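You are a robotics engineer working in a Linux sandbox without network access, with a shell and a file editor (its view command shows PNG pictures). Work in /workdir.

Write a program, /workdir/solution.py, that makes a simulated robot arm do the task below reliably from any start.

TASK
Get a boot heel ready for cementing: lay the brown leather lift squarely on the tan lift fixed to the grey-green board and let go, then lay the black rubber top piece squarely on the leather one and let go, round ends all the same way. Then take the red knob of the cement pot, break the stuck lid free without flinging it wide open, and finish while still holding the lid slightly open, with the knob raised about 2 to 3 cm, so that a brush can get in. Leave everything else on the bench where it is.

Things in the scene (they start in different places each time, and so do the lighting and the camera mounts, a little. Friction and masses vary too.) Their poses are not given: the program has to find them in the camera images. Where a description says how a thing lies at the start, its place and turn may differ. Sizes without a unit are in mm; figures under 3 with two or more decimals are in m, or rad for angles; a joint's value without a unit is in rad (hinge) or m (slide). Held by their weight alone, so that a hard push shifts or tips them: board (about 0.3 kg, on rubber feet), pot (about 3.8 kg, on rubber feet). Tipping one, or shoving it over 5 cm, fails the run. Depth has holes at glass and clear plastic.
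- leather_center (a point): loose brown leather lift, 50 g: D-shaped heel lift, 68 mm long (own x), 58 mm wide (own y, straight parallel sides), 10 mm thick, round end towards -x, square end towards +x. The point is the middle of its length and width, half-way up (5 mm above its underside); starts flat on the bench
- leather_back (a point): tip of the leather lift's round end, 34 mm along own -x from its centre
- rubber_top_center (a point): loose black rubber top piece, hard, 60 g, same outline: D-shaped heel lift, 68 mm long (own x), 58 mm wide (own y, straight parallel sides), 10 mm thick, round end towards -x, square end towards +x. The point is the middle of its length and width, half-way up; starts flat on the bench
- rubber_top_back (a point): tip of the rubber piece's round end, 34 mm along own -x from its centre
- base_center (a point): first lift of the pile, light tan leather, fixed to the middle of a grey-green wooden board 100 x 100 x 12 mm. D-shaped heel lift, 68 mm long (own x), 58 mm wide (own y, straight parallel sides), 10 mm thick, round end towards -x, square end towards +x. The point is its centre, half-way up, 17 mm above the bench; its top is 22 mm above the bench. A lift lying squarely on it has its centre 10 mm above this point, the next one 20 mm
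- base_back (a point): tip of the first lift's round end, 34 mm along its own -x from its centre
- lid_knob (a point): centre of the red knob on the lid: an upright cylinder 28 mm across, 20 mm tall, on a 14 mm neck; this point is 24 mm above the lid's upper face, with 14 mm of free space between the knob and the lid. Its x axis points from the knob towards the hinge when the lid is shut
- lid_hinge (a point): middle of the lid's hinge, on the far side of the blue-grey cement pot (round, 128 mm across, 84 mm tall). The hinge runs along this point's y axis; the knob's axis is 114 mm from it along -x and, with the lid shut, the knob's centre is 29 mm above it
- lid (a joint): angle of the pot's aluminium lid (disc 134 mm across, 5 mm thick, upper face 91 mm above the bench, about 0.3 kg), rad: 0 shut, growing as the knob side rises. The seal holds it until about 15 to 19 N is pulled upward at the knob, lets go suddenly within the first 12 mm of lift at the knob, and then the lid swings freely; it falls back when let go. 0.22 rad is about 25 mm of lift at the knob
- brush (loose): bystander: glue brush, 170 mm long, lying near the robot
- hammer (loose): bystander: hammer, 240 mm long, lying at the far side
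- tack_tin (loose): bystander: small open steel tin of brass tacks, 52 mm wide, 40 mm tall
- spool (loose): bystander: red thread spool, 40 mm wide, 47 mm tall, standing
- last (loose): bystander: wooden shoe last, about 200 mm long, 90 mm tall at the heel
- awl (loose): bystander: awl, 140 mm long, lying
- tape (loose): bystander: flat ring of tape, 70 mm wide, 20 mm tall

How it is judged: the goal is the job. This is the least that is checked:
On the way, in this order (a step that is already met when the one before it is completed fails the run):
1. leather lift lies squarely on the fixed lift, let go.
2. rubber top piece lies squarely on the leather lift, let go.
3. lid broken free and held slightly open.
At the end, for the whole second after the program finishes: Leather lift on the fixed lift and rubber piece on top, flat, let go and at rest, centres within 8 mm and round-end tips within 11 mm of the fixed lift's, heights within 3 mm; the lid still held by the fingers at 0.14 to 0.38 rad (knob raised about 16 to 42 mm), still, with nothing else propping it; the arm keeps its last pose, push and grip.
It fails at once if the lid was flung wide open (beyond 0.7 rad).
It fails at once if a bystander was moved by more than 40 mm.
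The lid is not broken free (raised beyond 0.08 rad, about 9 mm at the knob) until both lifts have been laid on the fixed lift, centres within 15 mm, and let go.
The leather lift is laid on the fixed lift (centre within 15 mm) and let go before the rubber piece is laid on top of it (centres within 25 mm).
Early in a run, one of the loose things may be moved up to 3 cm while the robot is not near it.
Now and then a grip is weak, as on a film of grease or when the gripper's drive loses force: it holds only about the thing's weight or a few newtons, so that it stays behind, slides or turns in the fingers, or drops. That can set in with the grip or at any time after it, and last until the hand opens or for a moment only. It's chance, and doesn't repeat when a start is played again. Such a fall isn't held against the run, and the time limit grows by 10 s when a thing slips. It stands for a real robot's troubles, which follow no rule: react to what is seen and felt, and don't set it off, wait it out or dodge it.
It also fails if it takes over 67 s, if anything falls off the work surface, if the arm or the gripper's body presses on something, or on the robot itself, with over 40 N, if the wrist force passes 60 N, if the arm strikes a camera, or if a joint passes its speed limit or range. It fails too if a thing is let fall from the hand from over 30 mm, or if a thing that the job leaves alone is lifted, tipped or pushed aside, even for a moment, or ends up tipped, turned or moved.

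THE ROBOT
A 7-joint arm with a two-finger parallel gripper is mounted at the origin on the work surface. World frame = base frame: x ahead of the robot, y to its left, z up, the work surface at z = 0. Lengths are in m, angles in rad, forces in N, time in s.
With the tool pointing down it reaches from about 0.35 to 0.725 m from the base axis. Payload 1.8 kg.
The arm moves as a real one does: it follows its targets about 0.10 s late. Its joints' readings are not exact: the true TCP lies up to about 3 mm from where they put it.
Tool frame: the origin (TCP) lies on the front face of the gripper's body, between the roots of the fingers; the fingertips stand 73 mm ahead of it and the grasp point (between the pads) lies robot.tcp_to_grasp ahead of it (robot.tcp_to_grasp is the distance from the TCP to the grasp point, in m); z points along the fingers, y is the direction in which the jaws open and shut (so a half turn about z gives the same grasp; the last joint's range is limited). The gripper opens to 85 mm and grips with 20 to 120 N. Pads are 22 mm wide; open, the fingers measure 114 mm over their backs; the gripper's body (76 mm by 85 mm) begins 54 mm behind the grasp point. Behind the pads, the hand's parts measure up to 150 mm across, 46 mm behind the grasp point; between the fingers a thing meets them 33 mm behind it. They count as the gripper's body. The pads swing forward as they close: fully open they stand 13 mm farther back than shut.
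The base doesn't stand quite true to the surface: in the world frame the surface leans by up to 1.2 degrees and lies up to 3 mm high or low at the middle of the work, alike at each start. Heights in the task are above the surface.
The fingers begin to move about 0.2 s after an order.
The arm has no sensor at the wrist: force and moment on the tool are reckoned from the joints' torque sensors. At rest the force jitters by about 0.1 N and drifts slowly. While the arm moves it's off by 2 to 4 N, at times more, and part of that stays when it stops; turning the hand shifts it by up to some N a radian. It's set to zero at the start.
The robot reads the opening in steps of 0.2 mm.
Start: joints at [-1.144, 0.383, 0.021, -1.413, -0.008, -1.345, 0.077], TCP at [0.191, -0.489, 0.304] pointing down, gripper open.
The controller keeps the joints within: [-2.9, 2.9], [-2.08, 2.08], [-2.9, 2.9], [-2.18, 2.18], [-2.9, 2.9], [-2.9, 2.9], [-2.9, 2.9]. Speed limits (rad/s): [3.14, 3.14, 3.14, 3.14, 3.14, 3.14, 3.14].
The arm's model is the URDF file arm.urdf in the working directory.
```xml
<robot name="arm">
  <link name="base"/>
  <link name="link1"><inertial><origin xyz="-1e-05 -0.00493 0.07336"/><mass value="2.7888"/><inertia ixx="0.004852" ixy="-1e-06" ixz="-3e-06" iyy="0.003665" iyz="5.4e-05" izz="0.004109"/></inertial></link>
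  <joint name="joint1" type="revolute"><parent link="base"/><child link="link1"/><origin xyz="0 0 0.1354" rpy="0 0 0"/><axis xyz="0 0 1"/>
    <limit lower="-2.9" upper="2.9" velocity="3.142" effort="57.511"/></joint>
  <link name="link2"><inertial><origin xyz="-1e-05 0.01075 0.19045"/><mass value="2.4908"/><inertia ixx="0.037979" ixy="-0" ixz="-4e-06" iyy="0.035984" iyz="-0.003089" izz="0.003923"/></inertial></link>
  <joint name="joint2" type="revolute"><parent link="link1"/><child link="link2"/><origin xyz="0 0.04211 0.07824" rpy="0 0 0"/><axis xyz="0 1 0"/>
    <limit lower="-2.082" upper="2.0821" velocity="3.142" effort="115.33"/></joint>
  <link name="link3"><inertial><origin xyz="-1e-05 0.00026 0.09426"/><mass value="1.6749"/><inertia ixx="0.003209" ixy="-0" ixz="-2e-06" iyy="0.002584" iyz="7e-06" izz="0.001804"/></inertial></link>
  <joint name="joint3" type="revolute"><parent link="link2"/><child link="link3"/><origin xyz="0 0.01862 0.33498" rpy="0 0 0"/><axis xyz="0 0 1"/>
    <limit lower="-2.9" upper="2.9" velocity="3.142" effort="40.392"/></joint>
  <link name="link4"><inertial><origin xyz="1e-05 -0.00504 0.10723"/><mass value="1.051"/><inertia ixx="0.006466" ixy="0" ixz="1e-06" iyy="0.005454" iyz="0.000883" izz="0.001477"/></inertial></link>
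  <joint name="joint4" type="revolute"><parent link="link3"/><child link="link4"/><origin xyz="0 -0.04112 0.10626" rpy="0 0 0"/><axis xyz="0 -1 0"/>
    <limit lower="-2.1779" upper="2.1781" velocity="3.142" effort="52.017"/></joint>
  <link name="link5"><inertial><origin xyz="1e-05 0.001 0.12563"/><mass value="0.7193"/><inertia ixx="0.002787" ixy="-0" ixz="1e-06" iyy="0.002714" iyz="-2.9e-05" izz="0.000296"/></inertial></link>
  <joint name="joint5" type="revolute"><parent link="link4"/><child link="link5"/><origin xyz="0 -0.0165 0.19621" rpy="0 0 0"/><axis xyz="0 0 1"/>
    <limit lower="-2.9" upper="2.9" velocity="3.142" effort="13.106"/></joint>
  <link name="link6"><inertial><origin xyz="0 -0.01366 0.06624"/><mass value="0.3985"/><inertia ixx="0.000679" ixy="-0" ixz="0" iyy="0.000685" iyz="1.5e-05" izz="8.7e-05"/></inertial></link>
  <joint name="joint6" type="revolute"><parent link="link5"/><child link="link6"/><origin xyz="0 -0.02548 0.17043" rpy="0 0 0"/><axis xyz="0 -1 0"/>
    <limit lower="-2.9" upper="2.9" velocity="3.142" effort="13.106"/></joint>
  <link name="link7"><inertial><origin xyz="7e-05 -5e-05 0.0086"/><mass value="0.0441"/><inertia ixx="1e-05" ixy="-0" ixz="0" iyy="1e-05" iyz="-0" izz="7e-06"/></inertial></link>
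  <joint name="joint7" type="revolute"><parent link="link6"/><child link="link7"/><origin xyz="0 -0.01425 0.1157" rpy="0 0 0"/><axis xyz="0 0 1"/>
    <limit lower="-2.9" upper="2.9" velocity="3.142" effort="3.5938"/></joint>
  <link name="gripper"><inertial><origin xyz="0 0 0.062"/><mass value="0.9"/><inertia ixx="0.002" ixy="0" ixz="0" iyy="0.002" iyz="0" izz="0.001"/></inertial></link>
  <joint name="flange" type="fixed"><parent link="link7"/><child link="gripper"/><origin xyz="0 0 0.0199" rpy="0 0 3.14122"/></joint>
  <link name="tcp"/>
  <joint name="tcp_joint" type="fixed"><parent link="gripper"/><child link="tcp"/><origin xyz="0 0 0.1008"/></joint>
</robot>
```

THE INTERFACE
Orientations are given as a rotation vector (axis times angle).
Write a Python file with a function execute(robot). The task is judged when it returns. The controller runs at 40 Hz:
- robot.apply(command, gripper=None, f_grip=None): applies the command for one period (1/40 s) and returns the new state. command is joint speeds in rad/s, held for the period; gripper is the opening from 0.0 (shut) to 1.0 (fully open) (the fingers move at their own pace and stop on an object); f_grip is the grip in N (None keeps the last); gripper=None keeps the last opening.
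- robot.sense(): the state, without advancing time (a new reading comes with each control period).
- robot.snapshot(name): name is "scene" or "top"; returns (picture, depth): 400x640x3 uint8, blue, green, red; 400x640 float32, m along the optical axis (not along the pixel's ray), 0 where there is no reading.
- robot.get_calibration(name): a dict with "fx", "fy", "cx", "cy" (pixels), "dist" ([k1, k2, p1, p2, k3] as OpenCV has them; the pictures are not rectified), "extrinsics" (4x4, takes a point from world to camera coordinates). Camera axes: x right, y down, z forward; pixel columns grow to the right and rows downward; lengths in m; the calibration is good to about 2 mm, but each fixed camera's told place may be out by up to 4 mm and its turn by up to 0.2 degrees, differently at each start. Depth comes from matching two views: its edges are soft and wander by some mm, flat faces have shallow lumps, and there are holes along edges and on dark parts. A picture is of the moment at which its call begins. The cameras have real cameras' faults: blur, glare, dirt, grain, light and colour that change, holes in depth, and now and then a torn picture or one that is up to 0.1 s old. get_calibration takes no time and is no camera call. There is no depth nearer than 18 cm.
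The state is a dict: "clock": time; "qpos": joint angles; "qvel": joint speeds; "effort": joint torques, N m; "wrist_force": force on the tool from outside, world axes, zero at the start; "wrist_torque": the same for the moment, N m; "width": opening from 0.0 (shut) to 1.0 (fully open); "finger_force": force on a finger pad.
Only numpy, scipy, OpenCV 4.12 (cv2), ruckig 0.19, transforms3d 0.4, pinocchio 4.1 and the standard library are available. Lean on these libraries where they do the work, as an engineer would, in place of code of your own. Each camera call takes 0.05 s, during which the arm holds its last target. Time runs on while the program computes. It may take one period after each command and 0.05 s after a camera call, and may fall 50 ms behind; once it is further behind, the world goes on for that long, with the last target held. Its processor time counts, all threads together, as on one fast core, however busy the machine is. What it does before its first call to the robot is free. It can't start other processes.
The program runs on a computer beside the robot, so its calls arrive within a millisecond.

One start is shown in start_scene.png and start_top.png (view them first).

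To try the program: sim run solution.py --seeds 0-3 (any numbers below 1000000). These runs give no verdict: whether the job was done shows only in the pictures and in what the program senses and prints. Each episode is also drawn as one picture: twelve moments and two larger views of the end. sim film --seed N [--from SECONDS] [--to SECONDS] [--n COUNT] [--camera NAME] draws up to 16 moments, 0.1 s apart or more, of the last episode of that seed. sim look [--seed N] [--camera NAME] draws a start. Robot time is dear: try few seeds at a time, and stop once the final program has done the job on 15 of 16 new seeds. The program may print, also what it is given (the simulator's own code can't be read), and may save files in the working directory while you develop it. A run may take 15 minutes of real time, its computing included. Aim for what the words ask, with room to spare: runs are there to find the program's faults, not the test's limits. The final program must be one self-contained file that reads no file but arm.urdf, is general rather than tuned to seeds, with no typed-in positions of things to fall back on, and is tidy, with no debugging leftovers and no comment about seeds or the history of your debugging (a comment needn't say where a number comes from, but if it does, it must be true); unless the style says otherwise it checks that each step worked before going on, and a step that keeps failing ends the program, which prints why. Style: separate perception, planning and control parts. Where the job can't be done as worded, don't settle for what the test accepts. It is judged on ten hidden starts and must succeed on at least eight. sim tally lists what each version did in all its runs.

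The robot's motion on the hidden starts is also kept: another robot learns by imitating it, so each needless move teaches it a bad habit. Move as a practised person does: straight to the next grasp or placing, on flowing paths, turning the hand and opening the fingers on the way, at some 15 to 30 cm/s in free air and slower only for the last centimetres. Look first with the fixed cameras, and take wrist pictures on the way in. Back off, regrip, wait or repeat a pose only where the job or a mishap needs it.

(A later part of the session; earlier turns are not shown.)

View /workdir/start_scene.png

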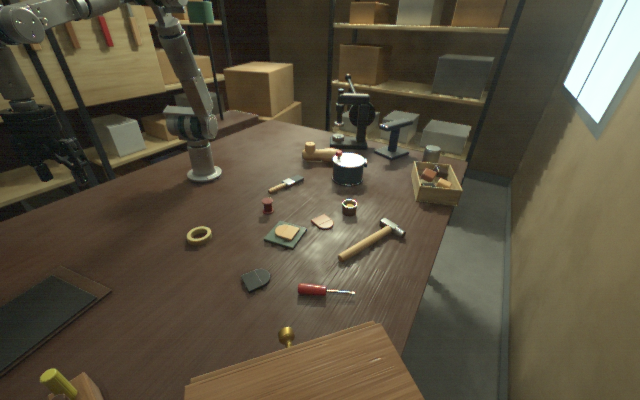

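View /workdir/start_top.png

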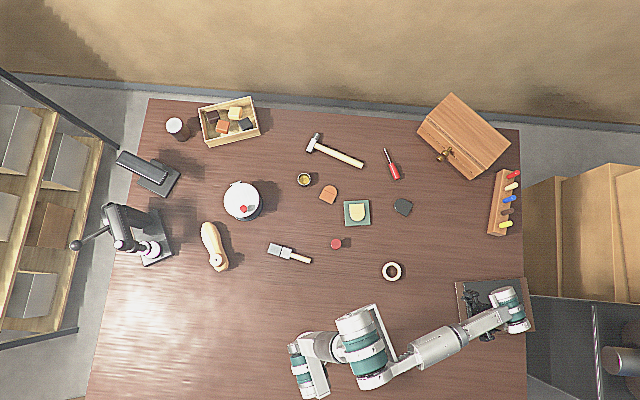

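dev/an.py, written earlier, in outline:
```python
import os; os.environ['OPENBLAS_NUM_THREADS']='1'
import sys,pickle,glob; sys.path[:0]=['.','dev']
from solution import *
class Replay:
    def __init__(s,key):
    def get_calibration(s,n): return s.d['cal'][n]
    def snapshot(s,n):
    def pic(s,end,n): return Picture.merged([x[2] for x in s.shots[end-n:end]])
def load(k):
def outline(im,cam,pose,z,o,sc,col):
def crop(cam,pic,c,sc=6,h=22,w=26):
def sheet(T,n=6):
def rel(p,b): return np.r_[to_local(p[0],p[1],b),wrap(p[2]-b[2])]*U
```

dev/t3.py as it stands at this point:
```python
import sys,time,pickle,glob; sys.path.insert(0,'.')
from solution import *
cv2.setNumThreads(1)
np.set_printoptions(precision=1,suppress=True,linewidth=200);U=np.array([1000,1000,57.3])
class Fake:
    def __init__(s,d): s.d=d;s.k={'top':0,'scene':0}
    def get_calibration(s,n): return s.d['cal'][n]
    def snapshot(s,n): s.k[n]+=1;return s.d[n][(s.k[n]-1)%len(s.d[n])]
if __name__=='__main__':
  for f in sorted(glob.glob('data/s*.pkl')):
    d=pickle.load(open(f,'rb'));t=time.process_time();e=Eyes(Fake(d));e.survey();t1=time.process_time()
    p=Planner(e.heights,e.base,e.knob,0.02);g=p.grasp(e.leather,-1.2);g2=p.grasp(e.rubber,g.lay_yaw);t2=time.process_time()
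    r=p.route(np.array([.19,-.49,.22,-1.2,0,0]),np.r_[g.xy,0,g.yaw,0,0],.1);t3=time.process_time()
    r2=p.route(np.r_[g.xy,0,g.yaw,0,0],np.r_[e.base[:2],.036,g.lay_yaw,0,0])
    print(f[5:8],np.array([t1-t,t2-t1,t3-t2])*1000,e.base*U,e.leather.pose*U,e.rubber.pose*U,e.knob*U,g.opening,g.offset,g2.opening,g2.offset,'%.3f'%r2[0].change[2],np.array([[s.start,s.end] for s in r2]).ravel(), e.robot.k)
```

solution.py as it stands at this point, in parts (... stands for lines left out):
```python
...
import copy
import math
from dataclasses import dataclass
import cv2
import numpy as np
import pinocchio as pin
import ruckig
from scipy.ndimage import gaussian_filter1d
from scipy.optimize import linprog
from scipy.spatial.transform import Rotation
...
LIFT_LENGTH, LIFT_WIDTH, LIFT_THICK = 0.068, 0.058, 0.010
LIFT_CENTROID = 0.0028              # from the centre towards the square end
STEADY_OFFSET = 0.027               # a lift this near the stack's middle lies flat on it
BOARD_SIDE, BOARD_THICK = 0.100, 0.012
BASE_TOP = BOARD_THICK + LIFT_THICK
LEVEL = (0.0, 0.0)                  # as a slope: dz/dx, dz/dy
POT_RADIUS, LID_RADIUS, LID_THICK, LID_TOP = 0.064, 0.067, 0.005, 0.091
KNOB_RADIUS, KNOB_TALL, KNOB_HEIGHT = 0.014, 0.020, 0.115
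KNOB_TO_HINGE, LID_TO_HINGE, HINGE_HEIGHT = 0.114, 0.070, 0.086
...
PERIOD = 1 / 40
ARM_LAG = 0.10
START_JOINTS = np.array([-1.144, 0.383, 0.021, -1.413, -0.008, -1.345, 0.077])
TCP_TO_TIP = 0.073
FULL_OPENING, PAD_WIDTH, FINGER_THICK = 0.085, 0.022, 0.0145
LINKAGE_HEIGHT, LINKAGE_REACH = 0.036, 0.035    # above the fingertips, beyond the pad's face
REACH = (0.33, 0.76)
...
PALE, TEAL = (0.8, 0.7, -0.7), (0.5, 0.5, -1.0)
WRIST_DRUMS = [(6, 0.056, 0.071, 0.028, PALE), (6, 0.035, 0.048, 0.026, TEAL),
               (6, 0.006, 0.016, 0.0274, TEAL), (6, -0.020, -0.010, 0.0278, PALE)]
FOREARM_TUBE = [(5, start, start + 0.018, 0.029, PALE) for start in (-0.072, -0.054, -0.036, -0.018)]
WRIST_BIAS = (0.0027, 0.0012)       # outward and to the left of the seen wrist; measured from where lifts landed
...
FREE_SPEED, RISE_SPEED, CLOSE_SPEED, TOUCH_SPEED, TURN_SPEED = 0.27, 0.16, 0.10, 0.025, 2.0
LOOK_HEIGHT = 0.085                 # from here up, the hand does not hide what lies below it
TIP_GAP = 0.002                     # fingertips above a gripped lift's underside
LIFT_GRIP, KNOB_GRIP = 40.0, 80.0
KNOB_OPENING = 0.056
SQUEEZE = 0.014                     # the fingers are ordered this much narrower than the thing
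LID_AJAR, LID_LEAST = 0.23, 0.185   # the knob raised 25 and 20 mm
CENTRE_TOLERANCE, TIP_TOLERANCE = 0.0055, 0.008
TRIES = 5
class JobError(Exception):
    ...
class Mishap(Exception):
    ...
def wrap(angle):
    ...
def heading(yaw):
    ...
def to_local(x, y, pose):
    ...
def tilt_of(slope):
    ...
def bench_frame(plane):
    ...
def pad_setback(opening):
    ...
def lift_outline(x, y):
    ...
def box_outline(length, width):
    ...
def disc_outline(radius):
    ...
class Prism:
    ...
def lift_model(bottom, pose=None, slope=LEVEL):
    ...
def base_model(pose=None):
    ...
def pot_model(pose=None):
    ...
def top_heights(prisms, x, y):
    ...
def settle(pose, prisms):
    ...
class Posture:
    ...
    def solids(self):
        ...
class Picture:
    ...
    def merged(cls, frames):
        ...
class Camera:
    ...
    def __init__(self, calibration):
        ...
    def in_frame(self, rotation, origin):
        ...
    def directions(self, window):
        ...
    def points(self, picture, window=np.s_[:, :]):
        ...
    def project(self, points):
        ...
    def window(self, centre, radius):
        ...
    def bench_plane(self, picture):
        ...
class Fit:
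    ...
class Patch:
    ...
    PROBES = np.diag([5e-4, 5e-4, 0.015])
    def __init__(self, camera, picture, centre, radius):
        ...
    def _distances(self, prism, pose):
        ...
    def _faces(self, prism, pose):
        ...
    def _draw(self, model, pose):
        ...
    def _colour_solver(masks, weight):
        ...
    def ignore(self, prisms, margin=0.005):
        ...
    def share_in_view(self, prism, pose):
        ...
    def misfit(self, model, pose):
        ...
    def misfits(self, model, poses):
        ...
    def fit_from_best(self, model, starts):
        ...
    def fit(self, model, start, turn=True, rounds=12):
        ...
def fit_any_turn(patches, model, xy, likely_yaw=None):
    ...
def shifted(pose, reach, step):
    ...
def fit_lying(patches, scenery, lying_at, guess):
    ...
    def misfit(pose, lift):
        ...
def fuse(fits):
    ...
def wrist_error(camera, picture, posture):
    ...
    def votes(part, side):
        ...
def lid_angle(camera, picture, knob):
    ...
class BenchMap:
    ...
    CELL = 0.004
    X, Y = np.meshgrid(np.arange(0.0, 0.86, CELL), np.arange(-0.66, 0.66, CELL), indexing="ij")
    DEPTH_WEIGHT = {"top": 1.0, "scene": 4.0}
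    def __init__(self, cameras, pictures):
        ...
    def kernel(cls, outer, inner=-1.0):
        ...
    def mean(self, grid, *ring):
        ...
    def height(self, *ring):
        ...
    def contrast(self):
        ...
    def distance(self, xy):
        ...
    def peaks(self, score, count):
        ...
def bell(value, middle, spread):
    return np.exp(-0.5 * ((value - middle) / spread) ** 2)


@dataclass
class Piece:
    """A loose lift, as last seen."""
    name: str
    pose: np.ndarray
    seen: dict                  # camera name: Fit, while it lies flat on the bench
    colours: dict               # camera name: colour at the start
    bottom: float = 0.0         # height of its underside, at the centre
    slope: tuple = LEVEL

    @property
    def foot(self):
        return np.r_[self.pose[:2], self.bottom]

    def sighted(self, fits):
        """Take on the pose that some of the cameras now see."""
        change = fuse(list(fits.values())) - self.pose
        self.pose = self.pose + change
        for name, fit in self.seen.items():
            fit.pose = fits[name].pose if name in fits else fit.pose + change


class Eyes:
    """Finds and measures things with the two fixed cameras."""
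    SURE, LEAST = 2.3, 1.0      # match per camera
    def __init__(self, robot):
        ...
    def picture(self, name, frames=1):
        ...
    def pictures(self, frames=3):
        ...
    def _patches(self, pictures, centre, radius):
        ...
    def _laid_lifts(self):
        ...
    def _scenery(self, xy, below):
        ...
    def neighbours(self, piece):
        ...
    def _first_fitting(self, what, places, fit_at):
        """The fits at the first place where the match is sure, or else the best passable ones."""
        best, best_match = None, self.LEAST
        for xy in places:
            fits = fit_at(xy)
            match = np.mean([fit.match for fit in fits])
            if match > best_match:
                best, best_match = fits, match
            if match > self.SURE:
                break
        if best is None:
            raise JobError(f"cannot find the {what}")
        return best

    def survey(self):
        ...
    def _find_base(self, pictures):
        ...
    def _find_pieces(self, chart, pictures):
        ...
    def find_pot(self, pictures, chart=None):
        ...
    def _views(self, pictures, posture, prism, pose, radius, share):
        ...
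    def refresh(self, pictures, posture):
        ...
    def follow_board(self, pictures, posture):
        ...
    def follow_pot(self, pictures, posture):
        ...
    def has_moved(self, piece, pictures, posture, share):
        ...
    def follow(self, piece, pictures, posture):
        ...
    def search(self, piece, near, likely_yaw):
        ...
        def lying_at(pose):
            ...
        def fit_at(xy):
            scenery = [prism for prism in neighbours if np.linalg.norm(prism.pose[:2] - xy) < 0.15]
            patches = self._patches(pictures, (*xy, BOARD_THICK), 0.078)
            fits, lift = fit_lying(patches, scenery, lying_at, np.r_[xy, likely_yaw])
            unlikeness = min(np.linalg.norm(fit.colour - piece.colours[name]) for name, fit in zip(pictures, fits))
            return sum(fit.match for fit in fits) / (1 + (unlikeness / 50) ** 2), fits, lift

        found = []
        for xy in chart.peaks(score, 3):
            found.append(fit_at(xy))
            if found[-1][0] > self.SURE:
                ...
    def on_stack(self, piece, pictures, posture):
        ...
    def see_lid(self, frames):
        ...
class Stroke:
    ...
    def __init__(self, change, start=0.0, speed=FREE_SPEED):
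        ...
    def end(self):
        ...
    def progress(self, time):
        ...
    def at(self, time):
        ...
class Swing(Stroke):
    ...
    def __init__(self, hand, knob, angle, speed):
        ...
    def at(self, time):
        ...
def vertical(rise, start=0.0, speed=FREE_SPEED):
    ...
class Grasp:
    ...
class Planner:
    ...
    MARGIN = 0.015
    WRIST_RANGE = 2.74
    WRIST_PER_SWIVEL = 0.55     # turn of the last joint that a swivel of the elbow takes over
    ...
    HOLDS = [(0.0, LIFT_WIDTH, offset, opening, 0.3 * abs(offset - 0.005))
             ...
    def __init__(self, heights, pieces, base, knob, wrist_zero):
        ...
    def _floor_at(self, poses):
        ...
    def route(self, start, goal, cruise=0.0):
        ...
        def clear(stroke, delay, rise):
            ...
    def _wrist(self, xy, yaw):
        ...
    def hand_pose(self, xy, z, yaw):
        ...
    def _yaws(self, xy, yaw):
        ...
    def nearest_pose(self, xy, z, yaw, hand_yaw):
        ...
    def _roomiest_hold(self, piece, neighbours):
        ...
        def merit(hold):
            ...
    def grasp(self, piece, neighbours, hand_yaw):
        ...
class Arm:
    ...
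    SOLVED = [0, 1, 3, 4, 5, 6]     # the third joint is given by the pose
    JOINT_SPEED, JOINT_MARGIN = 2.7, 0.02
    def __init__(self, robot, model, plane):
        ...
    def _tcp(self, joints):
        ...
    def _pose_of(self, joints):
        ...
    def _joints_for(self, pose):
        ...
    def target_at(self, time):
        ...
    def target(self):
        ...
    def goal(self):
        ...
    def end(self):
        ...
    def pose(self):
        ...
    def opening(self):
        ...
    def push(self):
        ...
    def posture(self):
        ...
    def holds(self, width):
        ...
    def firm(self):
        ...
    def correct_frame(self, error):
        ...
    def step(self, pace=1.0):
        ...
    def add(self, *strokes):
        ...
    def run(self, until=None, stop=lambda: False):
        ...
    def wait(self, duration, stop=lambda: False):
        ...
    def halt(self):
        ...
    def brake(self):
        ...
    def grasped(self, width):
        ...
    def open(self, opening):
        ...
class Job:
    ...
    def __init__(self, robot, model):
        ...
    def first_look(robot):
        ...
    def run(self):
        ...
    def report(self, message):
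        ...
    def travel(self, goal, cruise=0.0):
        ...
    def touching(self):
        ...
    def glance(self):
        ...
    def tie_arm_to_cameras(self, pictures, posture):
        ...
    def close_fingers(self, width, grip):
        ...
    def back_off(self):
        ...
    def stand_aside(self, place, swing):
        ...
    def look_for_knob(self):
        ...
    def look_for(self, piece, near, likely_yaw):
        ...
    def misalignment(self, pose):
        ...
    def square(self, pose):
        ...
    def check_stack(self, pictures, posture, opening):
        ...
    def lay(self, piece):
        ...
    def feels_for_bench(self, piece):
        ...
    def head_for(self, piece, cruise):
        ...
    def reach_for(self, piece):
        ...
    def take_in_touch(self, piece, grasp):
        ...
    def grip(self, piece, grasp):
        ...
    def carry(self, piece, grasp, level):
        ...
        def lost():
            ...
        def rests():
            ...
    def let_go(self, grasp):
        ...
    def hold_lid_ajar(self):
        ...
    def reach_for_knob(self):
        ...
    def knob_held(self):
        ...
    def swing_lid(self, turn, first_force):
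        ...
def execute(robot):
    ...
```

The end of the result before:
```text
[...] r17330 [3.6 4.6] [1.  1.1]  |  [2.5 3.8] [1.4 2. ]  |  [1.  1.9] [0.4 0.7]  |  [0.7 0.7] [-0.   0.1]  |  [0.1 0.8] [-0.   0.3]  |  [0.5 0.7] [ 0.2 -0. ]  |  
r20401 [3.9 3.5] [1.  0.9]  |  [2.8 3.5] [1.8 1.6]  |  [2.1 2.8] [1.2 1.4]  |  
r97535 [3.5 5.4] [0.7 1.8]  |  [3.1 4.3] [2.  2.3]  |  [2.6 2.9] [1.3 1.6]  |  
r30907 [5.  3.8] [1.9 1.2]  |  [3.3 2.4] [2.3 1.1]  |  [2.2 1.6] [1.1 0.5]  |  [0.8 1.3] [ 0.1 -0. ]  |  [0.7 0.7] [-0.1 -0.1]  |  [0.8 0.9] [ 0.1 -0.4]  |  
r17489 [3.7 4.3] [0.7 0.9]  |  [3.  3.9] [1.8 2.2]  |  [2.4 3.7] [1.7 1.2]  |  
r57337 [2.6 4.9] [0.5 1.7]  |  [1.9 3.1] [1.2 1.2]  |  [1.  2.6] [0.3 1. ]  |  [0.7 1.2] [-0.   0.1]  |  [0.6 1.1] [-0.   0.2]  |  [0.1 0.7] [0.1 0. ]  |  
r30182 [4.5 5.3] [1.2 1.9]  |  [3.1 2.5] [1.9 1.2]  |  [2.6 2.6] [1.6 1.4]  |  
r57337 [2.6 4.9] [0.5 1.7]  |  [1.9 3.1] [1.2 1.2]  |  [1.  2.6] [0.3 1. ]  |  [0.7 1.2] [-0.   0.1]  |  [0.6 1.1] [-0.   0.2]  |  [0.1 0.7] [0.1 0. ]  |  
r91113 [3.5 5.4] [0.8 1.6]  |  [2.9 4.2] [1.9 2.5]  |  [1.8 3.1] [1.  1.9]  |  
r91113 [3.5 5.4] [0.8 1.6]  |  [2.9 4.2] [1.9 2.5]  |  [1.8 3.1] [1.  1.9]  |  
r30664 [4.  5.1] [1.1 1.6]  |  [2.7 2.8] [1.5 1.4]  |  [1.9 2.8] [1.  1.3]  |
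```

```bash
cd /workdir && cat > dev/t23.py <<'E'
import sys,time; sys.path.insert(0,'dev')
from an import *
from t3 import Fake
np.set_printoptions(precision=2)
pk=BenchMap.peaks
def spy(self,score,count):
    xs=list(pk(self,score,max(count,3)));v=np.array([score.flat[self.distance(x).argmin()] for x in xs]);print('%5.1f'%v[0],v[1:3]/v[0],end=' | ');return iter(xs[:count])
BenchMap.peaks=spy
for f in sorted(glob.glob('data/s*.pkl')):
    print(f[5:8],end=' ');d=pickle.load(open(f,'rb'));e=Eyes(Fake(d));e.survey();print()
for k in latest(16): print(k[5:11],end=' ');load(k);print()
E
python3 dev/t23.py
```

```text
s00  36.0 [0.14 0.13] |  59.1 [0.65 0.34] |  25.5 [0.57 0.34] |   0.1 [0.76 0.46] | 
s01  39.2 [0.14 0.09] |  63.9 [0.26 0.17] |  19.8 [0.54 0.52] |   0.1 [0.67 0.33] | 
s02  46.1 [0.14 0.12] |  64.1 [0.35 0.26] |  32.2 [0.42 0.41] |   0.1 [0.66 0.35] | 
s03  40.1 [0.24 0.2 ] |  68.5 [0.28 0.25] |  28.5 [0.51 0.41] |   0.1 [0.3  0.29] | 
s04  45.5 [0.17 0.09] |  52.4 [0.73 0.32] |  29.8 [0.32 0.3 ] |   0.1 [0.51 0.45] | 
s05  40.6 [0.18 0.1 ] |  65.3 [0.44 0.34] |  25.4 [0.58 0.36] |   0.1 [0.65 0.51] | 
s06  49.8 [0.18 0.09] |  63.0 [0.5  0.34] |  33.5 [0.43 0.35] |   0.1 [0.66 0.19] | 
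s07  51.1 [0.15 0.13] |  51.7 [0.34 0.24] |  36.2 [0.5  0.31] |   0.1 [0.41 0.37] | 
s08  45.1 [0.15 0.12] |  63.4 [0.43 0.25] |  29.6 [0.59 0.5 ] |   0.1 [0.65 0.47] | 
s08  51.9 [0.18 0.12] |  26.6 [0.5  0.48] |  39.6 [0.54 0.51] |   0.1 [0.74 0.46] | 
s10  32.5 [0.18 0.11] |  47.4 [0.45 0.2 ] |  22.9 [0.44 0.44] |   0.1 [0.61 0.42] | 
s11  45.8 [0.13 0.13] |  68.4 [0.54 0.27] |  23.3 [0.55 0.46] |   0.1 [0.82 0.36] | 
r26815  50.1 [0.17 0.09] |  64.5 [0.51 0.35] |  33.3 [0.43 0.33] |   0.1 [0.65 0.27] | 
r89840  41.1 [0.17 0.1 ] |  66.0 [0.41 0.35] |  25.5 [0.59 0.34] |   0.1 [0.62 0.47] | 
r94198  44.4 [0.15 0.1 ] |  64.3 [0.47 0.25] |  30.1 [0.54 0.48] |   0.1 [0.78 0.41] | 
r73451  45.2 [0.19 0.09] |  54.3 [0.61 0.29] |  29.1 [0.32 0.29] |   0.1 [0.45 0.37] | 
r17330  41.0 [0.19 0.18] |  71.3 [0.31 0.24] |  26.0 [0.51 0.4 ] |   0.1 [0.54 0.37] | 
r20401  45.5 [0.15 0.11] |  65.2 [0.4  0.23] |  32.2 [0.42 0.37] |   0.1 [0.65 0.36] | 
r97535  36.3 [0.16 0.13] |  59.1 [0.64 0.36] |  25.1 [0.6  0.36] |   0.1 [0.71 0.47] | 
r30907  40.9 [0.14 0.09] |  64.6 [0.23 0.19] |  20.6 [0.53 0.5 ] |   0.1 [0.68 0.48] | 
r17489  52.1 [0.15 0.13] |  51.3 [0.35 0.3 ] |  37.3 [0.51 0.29] |   0.1 [0.53 0.39] | 
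r57337  51.4 [0.2  0.12] |  24.3 [0.52 0.43] |  40.6 [0.5  0.48] |   0.1 [0.73 0.46] | 
r30182  46.0 [0.14 0.14] |  68.2 [0.53 0.27] |  22.6 [0.53 0.49] |   0.1 [0.68 0.37] | 
r57337  51.4 [0.2  0.12] |  24.3 [0.52 0.43] |  40.6 [0.5  0.48] |   0.1 [0.73 0.46] | 
r91113  32.5 [0.19 0.09] |  44.4 [0.5  0.22] |  23.6 [0.47 0.45] |   0.1 [0.77 0.43] | 
r91113  32.5 [0.19 0.09] |  44.4 [0.5  0.22] |  23.6 [0.47 0.45] |   0.1 [0.77 0.43] | 
r30664  43.7 [0.12 0.12] |  67.3 [0.66 0.21] |  22.8 [0.48 0.44] |   0.1 [0.68 0.49] |
```

```bash
cd /workdir && python3 - <<'E'
s=open('solution.py').read()
def rep(a,b,n=1):
    global s
    assert s.count(a)==n,(s.count(a),a)
    s=s.replace(a,b)
rep("SURE, LEAST = 2.3, 1.0      # match per camera","SURE, LEAST = 1.8, 0.7      # match per camera")
rep('''        """The fits at the first place where the match is sure, or else the best passable ones."""
        best, best_match = None, self.LEAST
''','''        """The fits at the likeliest place, unless a later one matches clearly better."""
        best, needed = None, self.LEAST
''')
rep("""            if match > best_match:
                best, best_match = fits, match
""","""            if match > needed:
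                best, needed = fits, 1.3 * match
""")
rep("if found[-1][0] > self.SURE:","if found[-1][0] > 1.3 * self.SURE:")
open('solution.py','w').write(s)
E
python3 -m pyflakes solution.py 2>&1 | head; awk 'length>120{print FILENAME": "FNR}' solution.py; for w in $(grep -oE '\b[A-Z][A-Z_]{3,}\b' solution.py | sort | uniq -c | awk '$1==1{print $2}'); do echo once $w; done; for w in $(grep -oE 'def [a-z_]+' solution.py | cut -c5-); do [ $(grep -c "\b$w\b" solution.py) -lt 2 ] && echo unused $w; done; wc -l solution.py; sed -n '515,790p' solution.py
```

```bash
cd /workdir && sed -n '1050,1400p' solution.py
```

```text
solution.py:1169:9: local variable 'arm' is assigned to but never used
solution.py: 608
once INTER_CUBIC
once INTER_LINEAR
once LOCAL_WORLD_ALIGNED
unused execute
1357 solution.py
        return np.r_[self.pose[:2], self.bottom]

    def sighted(self, fits):
        """Take on the pose that some of the cameras now see."""
        change = fuse(list(fits.values())) - self.pose
        self.pose = self.pose + change
        for name, fit in self.seen.items():
            fit.pose = fits[name].pose if name in fits else fit.pose + change


class Eyes:
    """Finds and measures things with the two fixed cameras."""
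    SURE, LEAST = 1.8, 0.7      # match per camera

    def __init__(self, robot):
        self.robot = robot
        self.cameras = {name: Camera(robot.get_calibration(name)) for name in ("top", "scene")}
        self.plane = self.heights = self.base = self.lid = self.knob = None
        self.pieces, self.laid = [], []

    def picture(self, name, frames=1):
        return Picture.merged([self.robot.snapshot(name) for _ in range(frames)])

    def pictures(self, frames=3):
        """From both cameras, with more frames of a grainy one."""
        pictures = {}
        for name in self.cameras:
            shots = [self.robot.snapshot(name) for _ in range(frames)]
            if np.median(cv2.absdiff(shots[0][0], shots[-1][0])[::4, ::4]) > 9:
                shots += [self.robot.snapshot(name) for _ in range(frames)]
            pictures[name] = Picture.merged(shots)
        return pictures

    def _patches(self, pictures, centre, radius):
        return [Patch(self.cameras[name], picture, centre, radius) for name, picture in pictures.items()]

    def _laid_lifts(self):
        return [lift_model(piece.bottom, piece.pose)[0] for piece in self.laid]

    def _scenery(self, xy, below):
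        """The board and the lifts on it, if they are near xy and no higher than below."""
        if np.linalg.norm(xy[:2] - self.base[:2]) > 0.14:
            return []
        return [prism for prism in base_model(self.base) + self._laid_lifts()
                if prism.top <= max(below, BOARD_THICK) + LIFT_THICK / 2]

    def neighbours(self, piece):
        """The board, the stack and the other piece on the bench."""
        others = [lift_model(0, other.pose)[0] for other in self.pieces if other is not piece and other.bottom == 0]
        return base_model(self.base) + self._laid_lifts() + others

    def _first_fitting(self, what, places, fit_at):
        """The fits at the likeliest place, unless a later one matches clearly better."""
        best, needed = None, self.LEAST
        for xy in places:
            fits = fit_at(xy)
            match = np.mean([fit.match for fit in fits])
            if match > needed:
                best, needed = fits, 1.3 * match
            if match > self.SURE:
                break
        if best is None:
            raise JobError(f"cannot find the {what}")
        return best

    def survey(self):
        """Find the bench top and everything the job needs."""
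        pictures = self.pictures()
        planes = {name: camera.bench_plane(pictures[name]) for name, camera in self.cameras.items()}
        self.cameras = {name: camera.in_frame(*bench_frame(planes[name])) for name, camera in self.cameras.items()}
        self.plane = 0.35 * planes["top"] + 0.65 * planes["scene"]
        self.base = self._find_base(pictures)
        chart = BenchMap(self.cameras, pictures)
        self.heights = chart.height(0.005)
        self.pieces = self._find_pieces(chart, pictures)
        self.find_pot(pictures, chart)

    def _find_base(self, pictures):
        """Also shifts the cameras, whose told places are a little out, to agree on the fixed lift."""
        chart = BenchMap(self.cameras, pictures)
        green = chart.colour[..., 1] - chart.colour[..., 2]
        score = (bell(chart.height(0.022), BASE_TOP, 0.006) * bell(chart.height(0.048, 0.040), BOARD_THICK, 0.005)
                 * (chart.mean(green, 0.048, 0.038) - chart.mean(green, 0.09, 0.075)))
        fits = self._first_fitting("fixed lift", chart.peaks(score, 3), lambda xy: fit_any_turn(
            self._patches(pictures, (*xy, BOARD_THICK), 0.08), base_model(), xy))
        middle = np.mean([fit.pose[:2] for fit in fits], 0)
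        for camera, fit in zip(self.cameras.values(), fits):
            camera.position[:2] += middle - fit.pose[:2]
            fit.pose[:2] = middle
        return fuse(fits)

    def _find_pieces(self, chart, pictures):
        blue, green, red = cv2.split(chart.contrast())
        flat = (bell(chart.height(0.022), LIFT_THICK, 0.0045) * bell(chart.height(0.048, 0.040).clip(0.002), 0.002, 0.005)
                * (chart.distance(self.base) > 0.07))
        pieces = []
        for name, likeness in (("leather lift", red - blue), ("rubber top piece", (green - red) * (green < 25))):
            fits = self._first_fitting(name, chart.peaks(flat * likeness, 4), lambda xy: fit_any_turn(
                self._patches(pictures, (*xy, LIFT_THICK), 0.058), lift_model(0), xy))
            seen = dict(zip(pictures, fits))
            pieces.append(Piece(name, fuse(fits), seen, {camera: fit.colour for camera, fit in seen.items()}))
            flat = flat * (chart.distance(pieces[-1].pose) > 0.05)
        if pieces[0].colours["scene"][2] <= pieces[1].colours["scene"][2]:
            raise JobError("cannot tell the leather lift from the rubber top piece")
        return pieces

    def find_pot(self, pictures, chart=None):
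        """Find the lid and its knob, whose yaw points over the lid's middle to the hinge."""
        camera, picture, chart = self.cameras["top"], pictures["top"], chart or BenchMap(self.cameras, pictures)
        lid_height = chart.height(0.05)
        score = bell(lid_height, LID_TOP, 0.015) * (lid_height - chart.height(0.095, 0.08))
        lid = self._first_fitting("cement pot", chart.peaks(score, 1), lambda xy: [
            Patch(camera, picture, (*xy, LID_TOP), 0.085).fit(pot_model(), (*xy, 0), turn=False)])[0].pose
        top = KNOB_HEIGHT + KNOB_TALL / 2
        ring = np.array([(*(lid[:2] + r * heading(a)), top) for r in (0.04, 0.05) for a in np.arange(60) * np.pi / 30])
        blue, green, red = cv2.split(cv2.GaussianBlur(picture.colour, (0, 0), 2))
        u, v = np.rint(camera.project(ring)).astype(int).T
        reddest = ring[np.argmax((red - (green + blue) / 2)[v, u])]
        model = pot_model(lid) + [Prism(disc_outline(KNOB_RADIUS), top - KNOB_TALL, top)]
        knob = Patch(camera, picture, reddest, 0.028).fit(model, (*reddest[:2], 0), turn=False)
        inward = lid[:2] - knob.pose[:2]
        if knob.match < self.LEAST or not 0.035 < np.linalg.norm(inward) < 0.055:
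            raise JobError("cannot find the knob on the lid")
        self.lid, self.knob = lid, np.r_[knob.pose[:2], math.atan2(inward[1], inward[0])]

    def _views(self, pictures, posture, prism, pose, radius, share):
        """Patches around a prism at pose, from the cameras from which the arm leaves enough of it in view."""
        solids = posture.solids()
        patches = {name: Patch(self.cameras[name], picture, (*pose[:2], prism.top), radius).ignore(solids)
                   for name, picture in pictures.items()}
        return {name: patch for name, patch in patches.items() if patch.share_in_view(prism, pose) >= share}

    def refresh(self, pictures, posture):
        """Keep up with the board, the pot and the pieces on the bench, any of which may get shifted."""
        self.follow_board(pictures, posture)
        self.follow_pot(pictures, posture)
        for piece in self.pieces:
            if piece.seen and self.has_moved(piece, pictures, posture, 0.95):
                self.follow(piece, pictures, posture)

    def follow_board(self, pictures, posture):
        """Take on the board's new pose if the cameras that see it agree that it has shifted."""
        model = base_model() + self._laid_lifts()
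        starts, fits = shifted(self.base, 0.028, 0.014), []
        for patch in self._views(pictures, posture, model[0], self.base, 0.10, 0.85).values():
            fit = patch.fit_from_best(model, starts)
            if fit.match < 0.4 or np.linalg.norm(fit.pose[:2] - self.base[:2]) < 0.004:
                return
            starts, fits = [self.base, fit.pose], fits + [fit]
        if fits:
            self.base[:] = fuse(fits)

    def follow_pot(self, pictures, posture):
        top = {"top": pictures["top"]}
        for patch in self._views(top, posture, pot_model()[-1], self.lid, 0.085, 0.95).values():
            if np.linalg.norm(patch.fit(pot_model(), self.lid, turn=False).pose[:2] - self.lid[:2]) > 0.003:
                self.find_pot(pictures)

    def has_moved(self, piece, pictures, posture, share):
        """Whether the cameras with that share of a piece's place in view agree that it does not lie as before."""
        moved = []
        for name, patch in self._views(pictures, posture, lift_model(0)[0], piece.pose, 0.058, share).items():
            before = piece.seen[name]
            fit = patch.fit(self._scenery(piece.pose, 0) + lift_model(0), before.pose, rounds=6)
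            moved.append(fit.match < 0.3 * before.match or abs(fit.pose[2] - before.pose[2]) > 0.17
                         or np.linalg.norm(fit.pose[:2] - before.pose[:2]) > 0.0035)
        return bool(moved) and all(moved)

    def follow(self, piece, pictures, posture):
        """Find a piece that has shifted a little on the bench; False if it is not seen for sure."""
        lift, model = lift_model(0)[0], self._scenery(piece.pose, 0) + lift_model(0)
        wide = self._views(pictures, posture, lift, piece.pose, 0.085, 0.5).values()
        starts = shifted(piece.pose, 0.032, 0.008)
        pose = starts[np.argmin(sum((patch.misfits(model, starts) for patch in wide), np.zeros(len(starts))))]
        views = self._views(pictures, posture, lift, pose, 0.058, 0.85)
        if not views:
            return False
        fits = dict(zip(views, fit_any_turn(list(views.values()), model, pose[:2], piece.pose[2])))
        if sum(fit.match - max(0.5 * piece.seen[name].match, self.LEAST) for name, fit in fits.items()) < 0:
            return False
        piece.sighted(fits)
        return True

    def search(self, piece, near, likely_yaw):
        """Find a piece that may lie on or lean against other things, within some way of near."""
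        pictures = self.pictures(4)
        chart, neighbours = BenchMap(self.cameras, pictures), self.neighbours(piece)
        height = chart.height(0.018)
        unlike = np.linalg.norm(chart.mean(chart.colour, 0.022) - piece.colours["top"], axis=2)
        score = bell(chart.distance(near), 0, 0.10) * ((height > 0.004) & (height < 0.06)) / (20 + unlike)

        def lying_at(pose):
            """As it would lie on its known neighbours, unless it is seen to lie on something higher."""
            bottom, slope = settle(pose, neighbours)
            seen = float(height.flat[chart.distance(pose).argmin()]) - LIFT_THICK
            return lift_model(seen) if seen > bottom + 0.010 else lift_model(bottom, slope=slope)

        def fit_at(xy):
            scenery = [prism for prism in neighbours if np.linalg.norm(prism.pose[:2] - xy) < 0.15]
            patches = self._patches(pictures, (*xy, BOARD_THICK), 0.078)
            fits, lift = fit_lying(patches, scenery, lying_at, np.r_[xy, likely_yaw])
            unlikeness = min(np.linalg.norm(fit.colour - piece.colours[name]) for name, fit in zip(pictures, fits))
            return sum(fit.match for fit in fits) / (1 + (unlikeness / 50) ** 2), fits, lift

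        found = []
        for xy in chart.peaks(score, 3):
            found.append(fit_at(xy))
            if found[-1][0] > 1.3 * self.SURE:
                break
        match, fits, lift = max(found, key=lambda each: each[0], default=(0, None, None))
        if match < 0.2:
            raise JobError(f"cannot find the {piece.name} again")
        piece.pose, piece.bottom, piece.slope = fuse(fits), lift.bottom, lift.slope
        piece.seen = dict(zip(pictures, fits)) if piece.bottom == 0 else {}

    def on_stack(self, piece, pictures, posture):
        """Pose of the topmost laid piece, which may have slid lengthwise in the fingers; None if the arm hides it."""
        model = self._scenery(piece.pose, piece.bottom) + lift_model(piece.bottom)
        for share in (0.8, 0.4):
            views = list(self._views(pictures, posture, model[-1], piece.pose, 0.064, share).values())
            if views:
                break
        else:
            return None
        starts = [piece.pose + (*(slide * heading(piece.pose[2])), 0) for slide in np.arange(-6, 7) * 0.004]
        starts.append(self.base)
        start = starts[np.argmin(sum(patch.misfits(model, starts) for patch in views))]
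        fits = [patch.fit(model, start) for patch in views]
        for fit in fits:
            fit.information = np.linalg.inv(np.linalg.inv(fit.information) + np.diag([0.0015, 0.0015, 0.04]) ** 2)
        # Lying between the jaws, it was let go at a known yaw.
        return fuse(fits + [Fit(piece.pose, np.diag([0, 0, 0.04 ** -2]), 0.0, np.zeros(3))])

    def see_lid(self, frames):
        return lid_angle(self.cameras["scene"], self.picture("scene", frames), self.knob)


# ========================================================================== planning

class Stroke:
    """A jerk-limited straight change of the hand's pose. Strokes that overlap in time add up."""

    def __init__(self, change, start=0.0, speed=FREE_SPEED):
        self.change, self.start = np.pad(np.array(change, float), (0, 7 - len(change))), start
        turn = np.abs(self.change[3:]).sum()
        length = max(np.linalg.norm(self.change[:3]), turn * FREE_SPEED / TURN_SPEED, 1e-6)
        limits = ruckig.InputParameter(1)
        limits.current_position, limits.target_position = [0.0], [1.0]
        limits.max_velocity, limits.max_acceleration, limits.max_jerk = [speed / length], [1.2 / length], [7 / length]
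        self.profile = ruckig.Trajectory(1)
        ruckig.Ruckig(1).calculate(limits, self.profile)

    @property
    def end(self):
        return self.start + self.profile.duration

    def progress(self, time):
        return self.profile.at_time(min(max(time - self.start, 0), self.profile.duration))[0][0]

    def at(self, time):
        return self.change * self.progress(time)


class Swing(Stroke):
    """A stroke that turns the hand with the lid, about the hinge."""

    def __init__(self, hand, knob, angle, speed):
        super().__init__((0, 0, KNOB_TO_HINGE * angle), speed=speed)
        inward = heading(knob[2])
        self.lever = hand[:3] - np.r_[knob[:2] + KNOB_TO_HINGE * inward, HINGE_HEIGHT]
        self.turn = angle * np.array([-inward[1], inward[0], 0])
        self.pitch = angle * np.sign(inward @ heading(hand[3]))

    def at(self, time):
        share = self.progress(time)
        shift = Rotation.from_rotvec(share * self.turn).apply(self.lever) - self.lever
```

```text
    def __init__(self, robot, model):
        self.eyes = eyes = self.first_look(robot)
        self.arm = Arm(robot, model, eyes.plane)
        self.planner = Planner(eyes.heights, eyes.pieces, eyes.base, eyes.knob, self.arm.wrist_zero)
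        self.bench_felt, self.feel_next = False, True
        self.stack_correction = None    # of the arm's readings, as seen with the hand at the stack

    @staticmethod
    def first_look(robot):
        """Survey the bench, with fresh pictures if something is not made out."""
        for tries_left in reversed(range(TRIES)):
            eyes = Eyes(robot)
            try:
                eyes.survey()
                return eyes
            except JobError:
                if not tries_left:
                    raise

    def run(self):
        """Work through the steps. A mishap repeats its step, or the one before if that proves undone."""
        pieces, laid = self.eyes.pieces, self.eyes.laid
        names, failures = [piece.name for piece in pieces] + ["lid"], [0, 0, 0]
        while True:
            try:
                if len(laid) == len(pieces):
                    return self.hold_lid_ajar()
                self.lay(pieces[len(laid)])
            except Mishap as mishap:
                step = len(laid)
                self.report(f"{names[step]}: {mishap}")
                failures[step] += 1
                if failures[step] == TRIES:
                    raise JobError(f"{TRIES} tries at the {names[step]} failed, the last because {mishap}")

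    def report(self, message):
        print(f"{self.arm.state['clock']:5.1f} s  {message}")

    def travel(self, goal, cruise=0.0):
        strokes = self.planner.route(self.arm.goal, goal, cruise)
        self.arm.add(*strokes)
        return strokes

    def touching(self):
        """Whether the open fingers have met something."""
        return self.arm.state["finger_force"] > 1.5 or self.arm.push > 9.0

    def glance(self):
        """Pictures from both cameras, taken while the arm waits for its fingers."""
        return {"top": self.eyes.picture("top", 3), "scene": self.eyes.picture("scene")}, self.arm.posture()

    def tie_arm_to_cameras(self, pictures, posture):
        error = wrist_error(self.eyes.cameras["top"], pictures["top"], posture)
        if error is not None:
            self.arm.correct_frame(np.r_[error, 0])

    def close_fingers(self, width, grip):
        arm = self.arm
        arm.order, arm.grip = width - SQUEEZE, grip
        arm.run(max(arm.end, arm.time + ARM_LAG))
        return self.glance()

    def back_off(self):
        arm = self.arm
        arm.halt()
        arm.add(vertical(arm.pose[2] + 0.02 - arm.goal[2]))
        arm.run()

    def stand_aside(self, place, swing):
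        """Swing the arm about its base, away from a place that the cameras are to see."""
        arm = self.arm
        aside = 0.5 * heading(math.atan2(place[1], place[0]) + swing)
        self.travel(self.planner.nearest_pose(aside, 0.15, arm.goal[3], arm.goal[3]))
        arm.run(arm.end + ARM_LAG)

    def look_for_knob(self):
        self.stand_aside(self.eyes.lid, -0.5)
        self.eyes.find_pot(self.eyes.pictures())

    def look_for(self, piece, near, likely_yaw):
        self.stand_aside(near, 0.4)
        self.eyes.follow_board(*self.glance())
        self.eyes.search(piece, near, likely_yaw)
        self.feel_next = True

    # ---- the lifts

    def misalignment(self, pose):
        """Distances of a lift's centre and round tip from those of the fixed lift."""
        base = self.eyes.base
        centre = pose[:2] - base[:2]
        tip = centre - LIFT_LENGTH / 2 * (heading(pose[2]) - heading(base[2]))
        return np.linalg.norm(centre), np.linalg.norm(tip)

    def square(self, pose):
        centre, tip = self.misalignment(pose)
        return centre < CENTRE_TOLERANCE and tip < TIP_TOLERANCE

    def check_stack(self, pictures, posture, opening):
        """Look at the piece laid last. If the stack is askew, let go of what is being gripped and go back to it."""
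        eyes = self.eyes
        piece = eyes.laid[-1]
        pose = eyes.on_stack(piece, pictures, posture)
        if pose is None:
            self.report(f"{piece.name} laid: hidden by the arm")
        else:
            piece.pose = pose
            self.report("{} laid: centre {:.1f} mm and tip {:.1f} mm off".format(
                piece.name, *np.multiply(self.misalignment(pose), 1000)))
        for index, piece in enumerate(eyes.laid):
            if not self.square(piece.pose):
                self.arm.open(opening)
                del eyes.laid[index:]
                if self.misalignment(piece.pose)[0] > STEADY_OFFSET:
                    self.look_for(piece, piece.pose, piece.pose[2])
                raise Mishap("it lies askew")

    def lay(self, piece):
        """Pick a piece up, with any that lies on it, and lay it on the stack."""
        arm, eyes = self.arm, self.eyes
        level = BASE_TOP + LIFT_THICK * len(eyes.laid)
        if not (math.isclose(piece.bottom, level) and self.square(piece.pose)):
            riders = [other for other in eyes.pieces if other.bottom > piece.bottom + LIFT_THICK / 2
                      and np.linalg.norm(other.pose[:2] - piece.pose[:2]) < STEADY_OFFSET]
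            grasp = self.reach_for(piece)
            self.grip(piece, grasp)
            self.carry(piece, grasp, level)
            for count, each in enumerate([piece] + riders):
                each.pose, each.bottom = eyes.base.copy(), level + count * LIFT_THICK
                each.slope, each.seen = LEVEL, {}
            self.let_go(grasp)
        eyes.laid.append(piece)

    def feels_for_bench(self, piece):
        return self.feel_next and piece.bottom == 0

    def head_for(self, piece, cruise):
        """Set off for a piece. If the bench is to be felt for, the way ends just over it."""
        grasp = self.planner.grasp(piece, self.eyes.neighbours(piece), self.arm.goal[3])
        goal, self.arm.order = grasp.hand.copy(), grasp.opening
        if self.feels_for_bench(piece):
            goal[2] = 0.007 - pad_setback(grasp.opening)
        return grasp, self.travel(goal, cruise)

    def reach_for(self, piece):
        """Bring the open fingers around the piece, checking on the way that it is still there."""
        arm, eyes = self.arm, self.eyes
        grasp, (_, across, down) = self.head_for(piece, LOOK_HEIGHT if piece.seen else 0)
        if piece.seen:
            arm.run(max(down.start, across.end - 0.2))
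            if eyes.has_moved(piece, {"scene": eyes.picture("scene")}, arm.posture(), 0.5):
                arm.brake()
                self.report(f"{piece.name}: has shifted")
                if not eyes.follow(piece, {"scene": eyes.picture("scene", 3)}, arm.posture()):
                    self.look_for(piece, piece.pose, piece.pose[2])
                grasp, _ = self.head_for(piece, 0)
        if self.feels_for_bench(piece):
            arm.add(vertical(-0.018, arm.end - arm.time - 0.12, TOUCH_SPEED))
        if arm.run(stop=self.touching):
            self.take_in_touch(piece, grasp)
        arm.add(vertical(grasp.hand[2] - arm.goal[2], speed=CLOSE_SPEED))
        return grasp

    def take_in_touch(self, piece, grasp):
        """The open fingers have met something: the bench, a support close under a raised piece, or an obstacle."""
        arm = self.arm
        arm.halt()
        tips = arm.pose[2] + pad_setback(arm.opening)
        if piece.bottom == 0 and tips < (0.005 if self.bench_felt else 0.008):
            arm.correct_frame(np.array([0, 0, -tips]))
            self.bench_felt, self.feel_next = True, False
        elif piece.bottom > 0 and arm.pose[2] < grasp.hand[2] + 0.003:
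            grasp.hand[2] = arm.pose[2] + 0.001
        else:
            self.back_off()
            self.look_for(piece, piece.pose, piece.pose[2])
            raise Mishap("the fingers met something on the way down")

    def grip(self, piece, grasp):
        """Close on the piece. Pictures taken meanwhile tie the arm to the cameras and check the other things."""
        arm, eyes = self.arm, self.eyes
        pictures, posture = self.close_fingers(grasp.width, LIFT_GRIP)
        self.tie_arm_to_cameras(pictures, posture)
        eyes.refresh(pictures, posture)
        if eyes.laid and piece.bottom == 0:
            self.check_stack(pictures, posture, grasp.opening)
        firm = arm.grasped(grasp.width)
        if not firm and arm.holds(grasp.width):
            self.report(f"{piece.name}: weak grip, taking hold again")
            arm.open(grasp.opening)
            arm.order = grasp.width - SQUEEZE
            arm.wait(3 * ARM_LAG)
            firm = arm.grasped(grasp.width)
        if not firm:
            arm.order = grasp.opening
            self.back_off()
            self.look_for(piece, piece.pose, piece.pose[2])
            raise Mishap("the fingers found no firm grip")

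    def carry(self, piece, grasp, level):
        """Take the gripped piece to the stack and lower it until it rests."""
        arm, base = self.arm, self.eyes.base
        start = arm.pose
        lever = tilt_of(piece.slope).T @ (start[:3] - piece.foot)
        offset, resting = heading(start[3]) @ lever[:2], level + lever[2]   # the jaws have centred it crosswise
        if self.stack_correction is not None:
            arm.correct_frame((self.stack_correction - arm.correction) * (1, 1, 0))
        yaw = grasp.lay_yaw + wrap(4 * (base[2] - grasp.lay_yaw)) / 4       # the board may have turned since
        goal = self.planner.hand_pose(base[:2] + offset * heading(yaw), resting + 0.006, yaw)
        _, across, _ = self.travel(goal, resting + 0.012)
        lowering = max(across.end, arm.end - 0.25)
        arm.add(vertical(-0.010, arm.end - arm.time - 0.12, TOUCH_SPEED))

        def lost():
            return not arm.holds(grasp.width)

        def rests():
            return arm.time > lowering and arm.push > (3.5 if arm.pose[2] < resting + 0.003 else 8.0)

        arm.run(stop=lambda: lost() or rests())
        if lost():
            gone, arm.order = arm.pose - start, grasp.opening
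            arm.brake()
            if not piece.seen or np.linalg.norm(gone[:3]) > 0.04:
                self.look_for(piece, start + gone, piece.pose[2] + gone[3])
            raise Mishap("it slipped out of the fingers")
        arm.halt()

    def let_go(self, grasp):
        arm = self.arm
        arm.order = grasp.opening
        arm.step()
        pictures, posture = self.glance()
        self.tie_arm_to_cameras(pictures, posture)
        self.stack_correction = arm.correction
        self.eyes.follow_pot(pictures, posture)
        arm.open(grasp.opening)

    # ---- the lid

    def hold_lid_ajar(self):
        """Grip the knob and swing it up about the hinge. After a mishap the lid is shut and the fingers open."""
        arm, eyes = self.arm, self.eyes
        self.reach_for_knob()
        pictures, posture = self.close_fingers(2 * KNOB_RADIUS, KNOB_GRIP)
        eyes.follow_board(pictures, posture)
        self.check_stack(pictures, posture, KNOB_OPENING)
        if not arm.grasped(2 * KNOB_RADIUS):
            missed = not arm.holds(2 * KNOB_RADIUS)
            arm.open(KNOB_OPENING)
            if missed:
                self.look_for_knob()
            raise Mishap("the fingers found no firm grip on the knob")
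        first = len(arm.forces)
        angle = self.swing_lid(LID_AJAR, first)
        if self.knob_held() and LID_AJAR / 2 < angle < LID_LEAST:
            self.report(f"lid: only at {angle:.2f} rad, raising it further")
            angle = self.swing_lid(LID_AJAR - angle, first)
        if self.knob_held() and angle >= LID_LEAST:
            return self.report(f"lid held ajar at {angle:.2f} rad")
        if angle > 0.03:
            arm.add(Swing(arm.goal, eyes.knob, -min(angle, abs(arm.goal[4])), 0.04))
            arm.run(stop=lambda: arm.push > 8.0)
            arm.halt()
        arm.open(KNOB_OPENING)
        raise Mishap(f"the knob slipped (lid at {angle:.2f} rad)")

    def reach_for_knob(self):
        arm, knob = self.arm, self.eyes.knob
        grasp = self.planner.nearest_pose(knob, LID_TOP + 0.007, knob[2], arm.goal[3])
        if np.linalg.norm((grasp - arm.goal)[:2]) < 0.02:
            arm.add(Stroke(grasp - arm.goal, speed=CLOSE_SPEED))
        else:
            up, _, _ = self.travel(grasp)
            arm.run(up.end)
        arm.order = KNOB_OPENING
        if arm.run(stop=self.touching):
            self.back_off()
            self.look_for_knob()
            raise Mishap("the fingers met something on the way to the knob")

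    def knob_held(self):
        return self.arm.holds(2 * KNOB_RADIUS) and self.arm.firm()

    def swing_lid(self, turn, first_force):
        """Swing the gripped knob and return the lid's angle: as seen, or else as the seal's snap vouches for."""
        arm = self.arm
        arm.add(Swing(arm.goal, self.eyes.knob, turn, 0.035))
        arm.run(arm.end + 2 * ARM_LAG, lambda: not self.knob_held())
        arm.brake()
        seen = self.eyes.see_lid(2)
        if seen is None or seen < LID_LEAST:
            seen = self.eyes.see_lid(5)
        arm.step()
        tilt = abs(arm.pose[4])     # the lid can lag the hand, but not lead it
        if seen is not None:
            return min(seen, tilt)
        snapped = arm.forces[-1] - min(arm.forces[first_force:]) > 7.0
        return tilt if snapped and arm.holds(2 * KNOB_RADIUS) else 0.0


def execute(robot):
    cv2.setNumThreads(1)
    model = pin.buildModelFromUrdf("arm.urdf")
    try:
        Job(robot, model).run()
    except JobError as error:
        print(f"Stopped: {error}.")
```

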